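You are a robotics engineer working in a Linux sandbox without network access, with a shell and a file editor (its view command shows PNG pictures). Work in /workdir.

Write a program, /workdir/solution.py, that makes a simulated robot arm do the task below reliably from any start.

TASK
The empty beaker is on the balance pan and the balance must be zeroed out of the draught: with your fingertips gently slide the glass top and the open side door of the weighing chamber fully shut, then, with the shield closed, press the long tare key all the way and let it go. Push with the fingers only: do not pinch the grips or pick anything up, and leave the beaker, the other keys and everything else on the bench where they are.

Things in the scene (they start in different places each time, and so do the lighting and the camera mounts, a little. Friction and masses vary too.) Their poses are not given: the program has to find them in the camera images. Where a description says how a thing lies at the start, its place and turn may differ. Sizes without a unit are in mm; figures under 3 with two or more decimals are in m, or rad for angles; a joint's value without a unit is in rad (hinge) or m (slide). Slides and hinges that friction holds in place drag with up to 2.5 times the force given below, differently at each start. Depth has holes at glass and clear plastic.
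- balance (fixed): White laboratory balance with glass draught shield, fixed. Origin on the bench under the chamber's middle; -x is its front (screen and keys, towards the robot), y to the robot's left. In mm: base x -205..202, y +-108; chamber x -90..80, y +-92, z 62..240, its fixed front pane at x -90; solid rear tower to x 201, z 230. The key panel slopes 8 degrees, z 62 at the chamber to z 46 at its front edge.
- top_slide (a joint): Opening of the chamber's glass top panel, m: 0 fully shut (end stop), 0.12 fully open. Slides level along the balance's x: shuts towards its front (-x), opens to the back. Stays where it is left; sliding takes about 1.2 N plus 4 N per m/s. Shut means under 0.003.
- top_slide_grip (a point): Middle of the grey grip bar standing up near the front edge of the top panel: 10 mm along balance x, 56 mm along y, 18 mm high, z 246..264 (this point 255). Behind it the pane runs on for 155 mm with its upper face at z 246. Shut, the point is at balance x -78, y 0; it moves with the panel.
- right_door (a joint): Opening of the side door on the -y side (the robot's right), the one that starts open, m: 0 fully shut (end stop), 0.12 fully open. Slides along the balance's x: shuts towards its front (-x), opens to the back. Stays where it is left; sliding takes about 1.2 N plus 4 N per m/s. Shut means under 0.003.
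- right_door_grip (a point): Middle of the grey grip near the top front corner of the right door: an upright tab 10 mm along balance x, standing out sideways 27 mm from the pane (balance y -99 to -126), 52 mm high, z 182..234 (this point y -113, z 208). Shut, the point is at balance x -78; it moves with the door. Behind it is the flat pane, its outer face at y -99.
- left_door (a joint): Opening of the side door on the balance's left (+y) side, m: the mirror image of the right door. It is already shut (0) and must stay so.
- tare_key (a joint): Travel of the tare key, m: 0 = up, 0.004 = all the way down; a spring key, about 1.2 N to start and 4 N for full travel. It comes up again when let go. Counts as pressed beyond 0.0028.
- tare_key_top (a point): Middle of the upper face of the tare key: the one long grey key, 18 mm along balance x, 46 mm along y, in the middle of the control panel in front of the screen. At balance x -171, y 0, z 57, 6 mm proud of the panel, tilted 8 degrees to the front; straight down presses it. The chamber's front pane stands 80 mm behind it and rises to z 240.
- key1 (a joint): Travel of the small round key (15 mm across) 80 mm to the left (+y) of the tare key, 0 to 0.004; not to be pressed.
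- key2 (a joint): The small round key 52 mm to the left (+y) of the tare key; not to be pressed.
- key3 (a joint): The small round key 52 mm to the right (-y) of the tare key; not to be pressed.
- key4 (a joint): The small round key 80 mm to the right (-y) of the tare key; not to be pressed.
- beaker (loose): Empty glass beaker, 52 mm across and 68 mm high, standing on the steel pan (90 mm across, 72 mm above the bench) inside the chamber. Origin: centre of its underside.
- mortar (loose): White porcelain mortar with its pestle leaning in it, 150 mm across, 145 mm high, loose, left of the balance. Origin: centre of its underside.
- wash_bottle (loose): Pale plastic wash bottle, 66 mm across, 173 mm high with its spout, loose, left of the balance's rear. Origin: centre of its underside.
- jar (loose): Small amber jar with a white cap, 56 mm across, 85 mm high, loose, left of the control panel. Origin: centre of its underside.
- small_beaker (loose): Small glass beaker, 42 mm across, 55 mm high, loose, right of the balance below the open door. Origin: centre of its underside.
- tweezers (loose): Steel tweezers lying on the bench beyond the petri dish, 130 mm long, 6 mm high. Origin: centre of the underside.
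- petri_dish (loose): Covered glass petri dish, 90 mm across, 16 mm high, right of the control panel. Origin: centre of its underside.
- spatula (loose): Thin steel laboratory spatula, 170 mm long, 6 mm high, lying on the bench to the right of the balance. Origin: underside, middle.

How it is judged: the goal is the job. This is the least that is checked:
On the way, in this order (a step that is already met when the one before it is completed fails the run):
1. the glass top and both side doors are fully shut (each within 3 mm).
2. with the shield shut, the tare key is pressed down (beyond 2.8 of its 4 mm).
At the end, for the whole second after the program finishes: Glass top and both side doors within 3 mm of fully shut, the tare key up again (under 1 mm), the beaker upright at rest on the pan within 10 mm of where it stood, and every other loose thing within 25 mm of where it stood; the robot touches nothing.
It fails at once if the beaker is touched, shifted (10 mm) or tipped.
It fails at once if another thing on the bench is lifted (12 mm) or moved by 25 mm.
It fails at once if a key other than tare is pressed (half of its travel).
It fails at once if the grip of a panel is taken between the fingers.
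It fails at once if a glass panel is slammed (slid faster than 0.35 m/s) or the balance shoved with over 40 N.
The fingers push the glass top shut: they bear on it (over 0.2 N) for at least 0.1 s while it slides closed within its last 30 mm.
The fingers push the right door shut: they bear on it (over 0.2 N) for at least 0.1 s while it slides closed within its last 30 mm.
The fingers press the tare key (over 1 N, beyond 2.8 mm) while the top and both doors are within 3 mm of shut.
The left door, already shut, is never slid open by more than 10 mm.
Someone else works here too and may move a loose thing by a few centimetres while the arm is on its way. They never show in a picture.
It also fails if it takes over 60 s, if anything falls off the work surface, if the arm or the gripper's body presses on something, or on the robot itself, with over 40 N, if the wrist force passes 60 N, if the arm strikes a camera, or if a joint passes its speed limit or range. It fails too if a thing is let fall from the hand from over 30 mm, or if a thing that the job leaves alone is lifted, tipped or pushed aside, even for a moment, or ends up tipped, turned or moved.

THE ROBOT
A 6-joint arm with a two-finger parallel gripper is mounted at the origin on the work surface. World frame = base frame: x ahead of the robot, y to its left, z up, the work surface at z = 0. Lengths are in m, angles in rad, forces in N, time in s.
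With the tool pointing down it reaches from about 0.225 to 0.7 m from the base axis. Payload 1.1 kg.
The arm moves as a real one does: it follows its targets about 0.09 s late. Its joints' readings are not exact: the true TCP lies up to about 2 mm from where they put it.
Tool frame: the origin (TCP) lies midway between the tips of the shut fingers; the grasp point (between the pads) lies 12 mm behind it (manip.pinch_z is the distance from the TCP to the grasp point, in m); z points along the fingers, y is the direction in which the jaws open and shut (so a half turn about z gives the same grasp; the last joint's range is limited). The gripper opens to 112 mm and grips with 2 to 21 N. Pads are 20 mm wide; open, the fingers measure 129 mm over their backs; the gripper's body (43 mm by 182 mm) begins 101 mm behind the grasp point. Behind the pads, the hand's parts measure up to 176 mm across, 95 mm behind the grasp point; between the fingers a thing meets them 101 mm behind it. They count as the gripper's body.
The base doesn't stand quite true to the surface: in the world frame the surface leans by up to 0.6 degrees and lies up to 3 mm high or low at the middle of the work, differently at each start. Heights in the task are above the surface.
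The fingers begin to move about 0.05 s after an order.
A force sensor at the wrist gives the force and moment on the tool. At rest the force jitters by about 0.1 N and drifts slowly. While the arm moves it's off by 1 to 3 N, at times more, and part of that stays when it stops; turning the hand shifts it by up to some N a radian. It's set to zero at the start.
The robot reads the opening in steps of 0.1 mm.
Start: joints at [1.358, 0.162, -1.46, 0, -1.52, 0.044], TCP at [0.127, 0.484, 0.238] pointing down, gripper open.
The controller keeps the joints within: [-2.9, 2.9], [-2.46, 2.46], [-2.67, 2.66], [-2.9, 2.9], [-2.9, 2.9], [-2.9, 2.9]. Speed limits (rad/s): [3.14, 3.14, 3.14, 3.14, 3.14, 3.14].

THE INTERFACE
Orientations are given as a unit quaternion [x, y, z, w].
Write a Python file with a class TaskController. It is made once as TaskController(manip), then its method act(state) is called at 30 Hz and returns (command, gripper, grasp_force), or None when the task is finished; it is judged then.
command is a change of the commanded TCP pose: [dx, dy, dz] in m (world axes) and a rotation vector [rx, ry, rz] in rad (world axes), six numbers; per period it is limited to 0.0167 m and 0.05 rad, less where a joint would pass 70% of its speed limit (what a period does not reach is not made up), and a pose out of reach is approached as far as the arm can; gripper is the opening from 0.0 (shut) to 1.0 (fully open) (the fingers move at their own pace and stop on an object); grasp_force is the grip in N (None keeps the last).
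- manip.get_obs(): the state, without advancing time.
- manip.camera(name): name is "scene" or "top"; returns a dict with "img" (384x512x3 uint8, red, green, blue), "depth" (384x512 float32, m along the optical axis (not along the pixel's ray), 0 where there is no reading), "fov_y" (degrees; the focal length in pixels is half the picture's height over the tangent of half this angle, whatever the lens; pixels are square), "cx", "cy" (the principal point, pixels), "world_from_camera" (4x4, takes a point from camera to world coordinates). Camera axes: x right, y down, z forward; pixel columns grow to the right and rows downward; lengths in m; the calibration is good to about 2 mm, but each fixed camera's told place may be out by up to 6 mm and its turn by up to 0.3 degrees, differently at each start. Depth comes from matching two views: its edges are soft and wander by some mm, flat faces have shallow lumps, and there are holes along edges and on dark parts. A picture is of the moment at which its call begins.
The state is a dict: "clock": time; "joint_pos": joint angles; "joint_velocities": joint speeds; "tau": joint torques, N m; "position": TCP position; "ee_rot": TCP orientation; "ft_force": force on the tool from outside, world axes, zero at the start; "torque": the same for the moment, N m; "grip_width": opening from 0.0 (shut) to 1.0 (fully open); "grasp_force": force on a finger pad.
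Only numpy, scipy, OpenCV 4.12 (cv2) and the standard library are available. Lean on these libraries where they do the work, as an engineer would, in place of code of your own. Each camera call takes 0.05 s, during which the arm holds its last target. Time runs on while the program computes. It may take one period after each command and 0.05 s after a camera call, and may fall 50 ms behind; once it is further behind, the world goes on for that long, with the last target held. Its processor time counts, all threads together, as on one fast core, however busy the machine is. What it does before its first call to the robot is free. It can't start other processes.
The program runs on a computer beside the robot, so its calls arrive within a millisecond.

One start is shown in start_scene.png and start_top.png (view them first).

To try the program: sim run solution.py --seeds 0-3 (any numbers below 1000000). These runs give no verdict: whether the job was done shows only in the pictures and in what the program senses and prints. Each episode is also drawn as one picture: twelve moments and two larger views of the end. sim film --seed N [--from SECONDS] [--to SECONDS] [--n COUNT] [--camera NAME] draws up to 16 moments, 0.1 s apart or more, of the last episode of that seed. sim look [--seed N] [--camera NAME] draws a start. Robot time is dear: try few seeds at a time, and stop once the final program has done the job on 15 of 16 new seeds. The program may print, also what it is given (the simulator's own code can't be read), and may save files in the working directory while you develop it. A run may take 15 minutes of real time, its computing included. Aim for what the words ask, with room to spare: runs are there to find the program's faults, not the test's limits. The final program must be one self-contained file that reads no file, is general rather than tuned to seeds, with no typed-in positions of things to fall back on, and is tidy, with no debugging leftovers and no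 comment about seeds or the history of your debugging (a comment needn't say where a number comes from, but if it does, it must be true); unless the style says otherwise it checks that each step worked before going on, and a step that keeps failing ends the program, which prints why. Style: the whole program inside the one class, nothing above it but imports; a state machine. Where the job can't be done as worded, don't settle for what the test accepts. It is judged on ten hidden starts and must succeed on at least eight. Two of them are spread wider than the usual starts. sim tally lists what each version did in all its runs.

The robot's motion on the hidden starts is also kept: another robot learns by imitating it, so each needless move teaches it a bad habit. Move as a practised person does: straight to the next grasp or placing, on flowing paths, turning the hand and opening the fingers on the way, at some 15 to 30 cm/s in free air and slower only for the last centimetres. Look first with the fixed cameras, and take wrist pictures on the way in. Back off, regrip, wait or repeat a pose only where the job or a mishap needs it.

View /workdir/start_scene.png

View /workdir/start_top.png

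```bash
cd /workdir; ls -la; sim --help; sim run --help; sim look --help; sim film --help; python3 -c "import numpy, scipy, cv2; print(numpy.__version__, scipy.__version__)"; python3 -c "import matplotlib"; nproc
```

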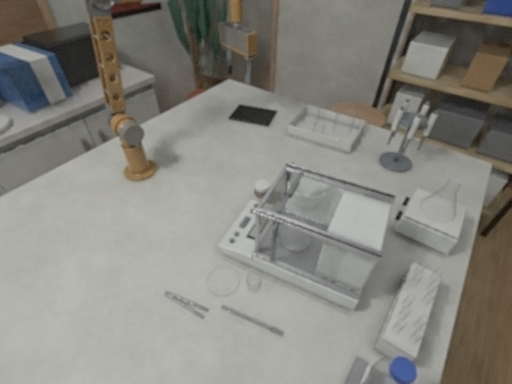

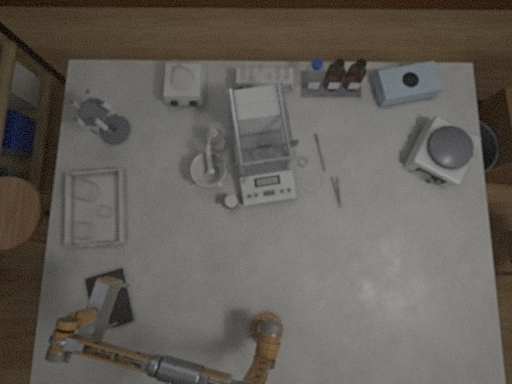

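```text
total 528
drwxr-xr-x  3 agent agent   4096 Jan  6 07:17 .
drwxr-xr-x 23 root  root    4096 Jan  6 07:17 ..
drwxr-xr-x  2 agent agent   4096 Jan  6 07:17 pics
-rw-r--r--  1 agent agent 240553 Jan  1  1970 start_scene.png
-rw-r--r--  1 agent agent 284107 Jan  1  1970 start_top.png
usage: sim [-h] {run,look,film,tally} ...

positional arguments:
  {run,look,film,tally}

options:
  -h, --help            show this help message and exit
usage: sim run [-h] [--seeds SEEDS] [--film] program

positional arguments:
  program

options:
  -h, --help     show this help message and exit
  --seeds SEEDS
  --film
usage: sim look [-h] [--seed SEED] [--camera CAMERA]

options:
  -h, --help       show this help message and exit
  --seed SEED
  --camera CAMERA
usage: sim film [-h] [--seed SEED] [--from START] [--to STOP] [--n N]
                [--camera CAMERA]

options:
  -h, --help       show this help message and exit
  --seed SEED
  --from START
  --to STOP
  --n N
  --camera CAMERA
2.3.5 1.16.1
4
Traceback (most recent call last):
  File "<string>", line 1, in <module>
    import matplotlib
ModuleNotFoundError: No module named 'matplotlib'
```

```bash
cd /workdir; mkdir -p data; cat > grab.py <<'E'
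import numpy as np, pickle, time, os
class TaskController:
    def __init__(s, manip):
        s.m=manip
    def act(s, st):
        d={'st':st}
        for n in ('scene','top'):
            d[n]=[s.m.camera(n) for _ in range(3)]
        print([a for a in dir(s.m) if not a.startswith('_')], s.m.pinch_z)
        print(st)
        for n in ('scene','top'):
            c=d[n][0]; print({k:v for k,v in c.items() if k not in('img','depth')})
        k=len(os.listdir('/workdir/data'))
        pickle.dump(d,open('/workdir/data/g_%d.pkl'%time.time_ns(),'wb'))
        return None
E
sim run grab.py --seeds 0-3; ls -la data pics
```

```text
seed 0: ran (1.6 s)
  peaks (forces smoothed over 0.04 s; joint_speed as a share of its limit): {'wrist_N': 0.01, 'joint_speed': 0.0}
  printed:
    ['MotionError', 'camera', 'get_obs', 'pinch_z'] 0.0115
    {'clock': 0.0, 'joint_pos': array([ 1.35791066,  0.16149209, -1.45996744,  0.00291532, -1.51872285,
            0.04375039]), 'joint_velocities': array([ 5.15723940e-04, -5.56720298e-04, -5.88011732e-04, -1.56984345e-04,
           -7.48930201e-03,  1.27904792e-07]), 'tau': array([ 1.02391846e-03, -1.19652072e+01,  9.04729027e+00, -4.61093738e-01,
           -1.44028597e-02,  5.37492649e-03]), 'position': array([0.12617216, 0.48424387, 0.23833281]), 'ee_rot': array([ 7.91823759e-01,  6.10747508e-01, -3.99791454e-04, -1.56734021e-03]), 'ft_force': array([0., 0., 0.]), 'torque': array([-4.33364284e-05, -6.09757392e-04,  3.68848588e-04]), 'grasp_force': 0.0, 'grip_width': 0.9995967741935483}
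    {'fov_y': 66.47053216237772, 'cx': 254.21524333369365, 'cy': 196.27992245110943, 'world_from_camera': array([[ 0.81142568,  0.41227073, -0.4142719 ,  0.87930266],
           [ 0.58444177, -0.56748296,  0.57999216, -0.46865435],
           [ 0.00402154, -0.71273834, -0.70141848,  0.758722  ],
           [ 0.        ,  0.        ,  0.        ,  1.        ]])}
    {'fov_y': 59.14926356671864, 'cx': 257.9093118116213, 'cy': 188.23662694357796, 'world_from_camera': array([[-0.00730243, -0.98468282,  0.17420224,  0.3257159 ],
           [-0.99996526,  0.00789088,  0.00268561,  0.00946244],
           [-0.00401908, -0.17417658, -0.98470623,  1.36352168],
           [ 0.        ,  0.        ,  0.        ,  1.        ]])}
seed 1: ran (1.6 s)
  peaks (forces smoothed over 0.04 s; joint_speed as a share of its limit): {'wrist_N': 0.45, 'joint_speed': 0.0}
  printed:
    ['MotionError', 'camera', 'get_obs', 'pinch_z'] 0.0115
    {'clock': 0.0, 'joint_pos': array([ 1.36028451,  0.16475008, -1.46648146,  0.0028261 , -1.52027149,
            0.04361543]), 'joint_velocities': array([ 0.00072602, -0.01098501,  0.01455483, -0.00573263, -0.00278185,
            0.00050005]), 'tau': array([-7.98187204e-02, -9.82320886e+00,  7.69344668e+00, -4.44559736e-01,
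            3.53474847e-04,  1.25452830e-02]), 'position': array([0.12451181, 0.48201892, 0.23387057]), 'ee_rot': array([ 0.79104969,  0.6117302 , -0.0046947 ,  0.00212227]), 'ft_force': array([0., 0., 0.]), 'torque': array([0.00706744, 0.00471135, 0.00266309]), 'grasp_force': 0.0, 'grip_width': 0.9995967741935483}
    {'fov_y': 66.47053216237772, 'cx': 254.21524333369365, 'cy': 196.27992245110943, 'world_from_camera': array([[ 8.22343579e-01,  3.78195448e-01, -4.25110857e-01,
             8.87910732e-01],
           [ 5.68991237e-01, -5.46464456e-01,  6.14512465e-01,
            -4.85444448e-01],
           [ 9.78435007e-05, -7.47224733e-01, -6.64571433e-01,
             7.17679789e-01],
           [ 0.00000000e+00,  0.00000000e+00,  0.00000000e+00,
             1.00000000e+00]])}
    {'fov_y': 59.14926356671864, 'cx': 257.9093118116213, 'cy': 188.23662694357796, 'world_from_camera': array([[-1.98936945e-02, -9.84546408e-01,  1.73990260e-01,
             3.19428520e-01],
           [-9.99794268e-01,  2.02788300e-02,  4.35929311e-04,
             2.83824506e-02],
           [-3.95751153e-03, -1.73945792e-01, -9.84747277e-01,
             1.38359950e+00],
           [ 0.00000000e+00,  0.00000000e+00,  0.00000000e+00,
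             1.00000000e+00]])}
seed 2: ran (1.6 s)
  peaks (forces smoothed over 0.04 s; joint_speed as a share of its limit): {'wrist_N': 0.0, 'joint_speed': 0.0}
  printed:
    ['MotionError', 'camera', 'get_obs', 'pinch_z'] 0.0115
    {'clock': 0.0, 'joint_pos': array([ 1.35742999,  0.16149635, -1.45996944,  0.00292804, -1.51736711,
            0.04368834]), 'joint_velocities': array([-0.00039108, -0.00061916,  0.00124685,  0.00012707,  0.0001788 ,
           -0.00075387]), 'tau': array([ 1.87188174e-02, -1.20189990e+01,  9.04483050e+00, -4.60517339e-01,
           -1.52389480e-02, -9.70548050e-03]), 'position': array([0.12649143, 0.48460112, 0.23833023]), 'ee_rot': array([ 7.91951816e-01,  6.10580281e-01,  1.12390237e-04, -2.00722897e-03]), 'ft_force': array([0., 0., 0.]), 'torque': array([-0.00010849,  0.00102674,  0.00077426]), 'grasp_force': 0.0, 'grip_width': 0.9995967741935483}
    {'fov_y': 66.47053216237772, 'cx': 254.21524333369365, 'cy': 196.27992245110943, 'world_from_camera': array([[ 0.80597247,  0.40910083, -0.42783745,  0.89716642],
           [ 0.59183458, -0.57135626,  0.56858056, -0.46342132],
           [-0.01184083, -0.71146928, -0.70261743,  0.74128653],
           [ 0.        ,  0.        ,  0.        ,  1.        ]])}
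    {'fov_y': 59.14926356671864, 'cx': 257.9093118116213, 'cy': 188.23662694357796, 'world_from_camera': array([[ 0.01436317, -0.98357987,  0.17990091,  0.31696356],
           [-0.99971281, -0.017578  , -0.01628852,  0.0349578 ],
           [ 0.01918336, -0.17961529, -0.98354987,  1.3863764 ],
           [ 0.        ,  0.        ,  0.        ,  1.        ]])}
seed 3: ran (1.6 s)
  peaks (forces smoothed over 0.04 s; joint_speed as a share of its limit): {'wrist_N': 0.11, 'joint_speed': 0.0}
  printed:
    ['MotionError', 'camera', 'get_obs', 'pinch_z'] 0.0115
    {'clock': 0.0, 'joint_pos': array([ 1.35539699,  0.16474465, -1.45996908,  0.00285585, -1.51767221,
            0.0443571 ]), 'joint_velocities': array([-0.00309676,  0.00060161,  0.00064873, -0.00530985, -0.00051022,
           -0.00225652]), 'tau': array([ 9.33903908e-02, -9.94294957e+00,  9.03840310e+00, -4.26975143e-01,
           -1.13260947e-01, -1.96016242e-03]), 'position': array([0.12750595, 0.48437194, 0.23670737]), 'ee_rot': array([ 0.79277678,  0.60951028, -0.00122184, -0.0008352 ]), 'ft_force': array([0., 0., 0.]), 'torque': array([-0.0055638 ,  0.00087144,  0.00424142]), 'grasp_force': 0.0, 'grip_width': 0.9995967741935483}
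    {'fov_y': 66.47053216237772, 'cx': 254.21524333369365, 'cy': 196.27992245110943, 'world_from_camera': array([[ 0.80664455,  0.41887118, -0.41697903,  0.89029996],
           [ 0.59101098, -0.56504595,  0.57569879, -0.47585354],
           [ 0.00553132, -0.71082347, -0.7033487 ,  0.74570588],
           [ 0.        ,  0.        ,  0.        ,  1.        ]])}
    {'fov_y': 59.14926356671864, 'cx': 257.9093118116213, 'cy': 188.23662694357796, 'world_from_camera': array([[ 0.02324328, -0.98691056,  0.15958479,  0.31867603],
           [-0.99969325, -0.02157869,  0.012156  ,  0.02379149],
           [-0.00855326, -0.15981838, -0.98710938,  1.38376945],
           [ 0.        ,  0.        ,  0.        ,  1.        ]])}
4 run
data:
total 32280
drwxr-xr-x 2 agent agent    4096 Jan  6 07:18 .
drwxr-xr-x 4 agent agent    4096 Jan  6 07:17 ..
-rw-r--r-- 1 agent agent 8260178 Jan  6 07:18 g_1799219894960014698.pkl
-rw-r--r-- 1 agent agent 8260178 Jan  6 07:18 g_1799219894972137091.pkl
-rw-r--r-- 1 agent agent 8260178 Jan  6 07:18 g_1799219895175553178.pkl
-rw-r--r-- 1 agent agent 8260178 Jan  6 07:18 g_1799219895540389174.pkl

pics:
total 8
drwxr-xr-x 2 agent agent 4096 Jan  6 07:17 .
drwxr-xr-x 4 agent agent 4096 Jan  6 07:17 ..
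```

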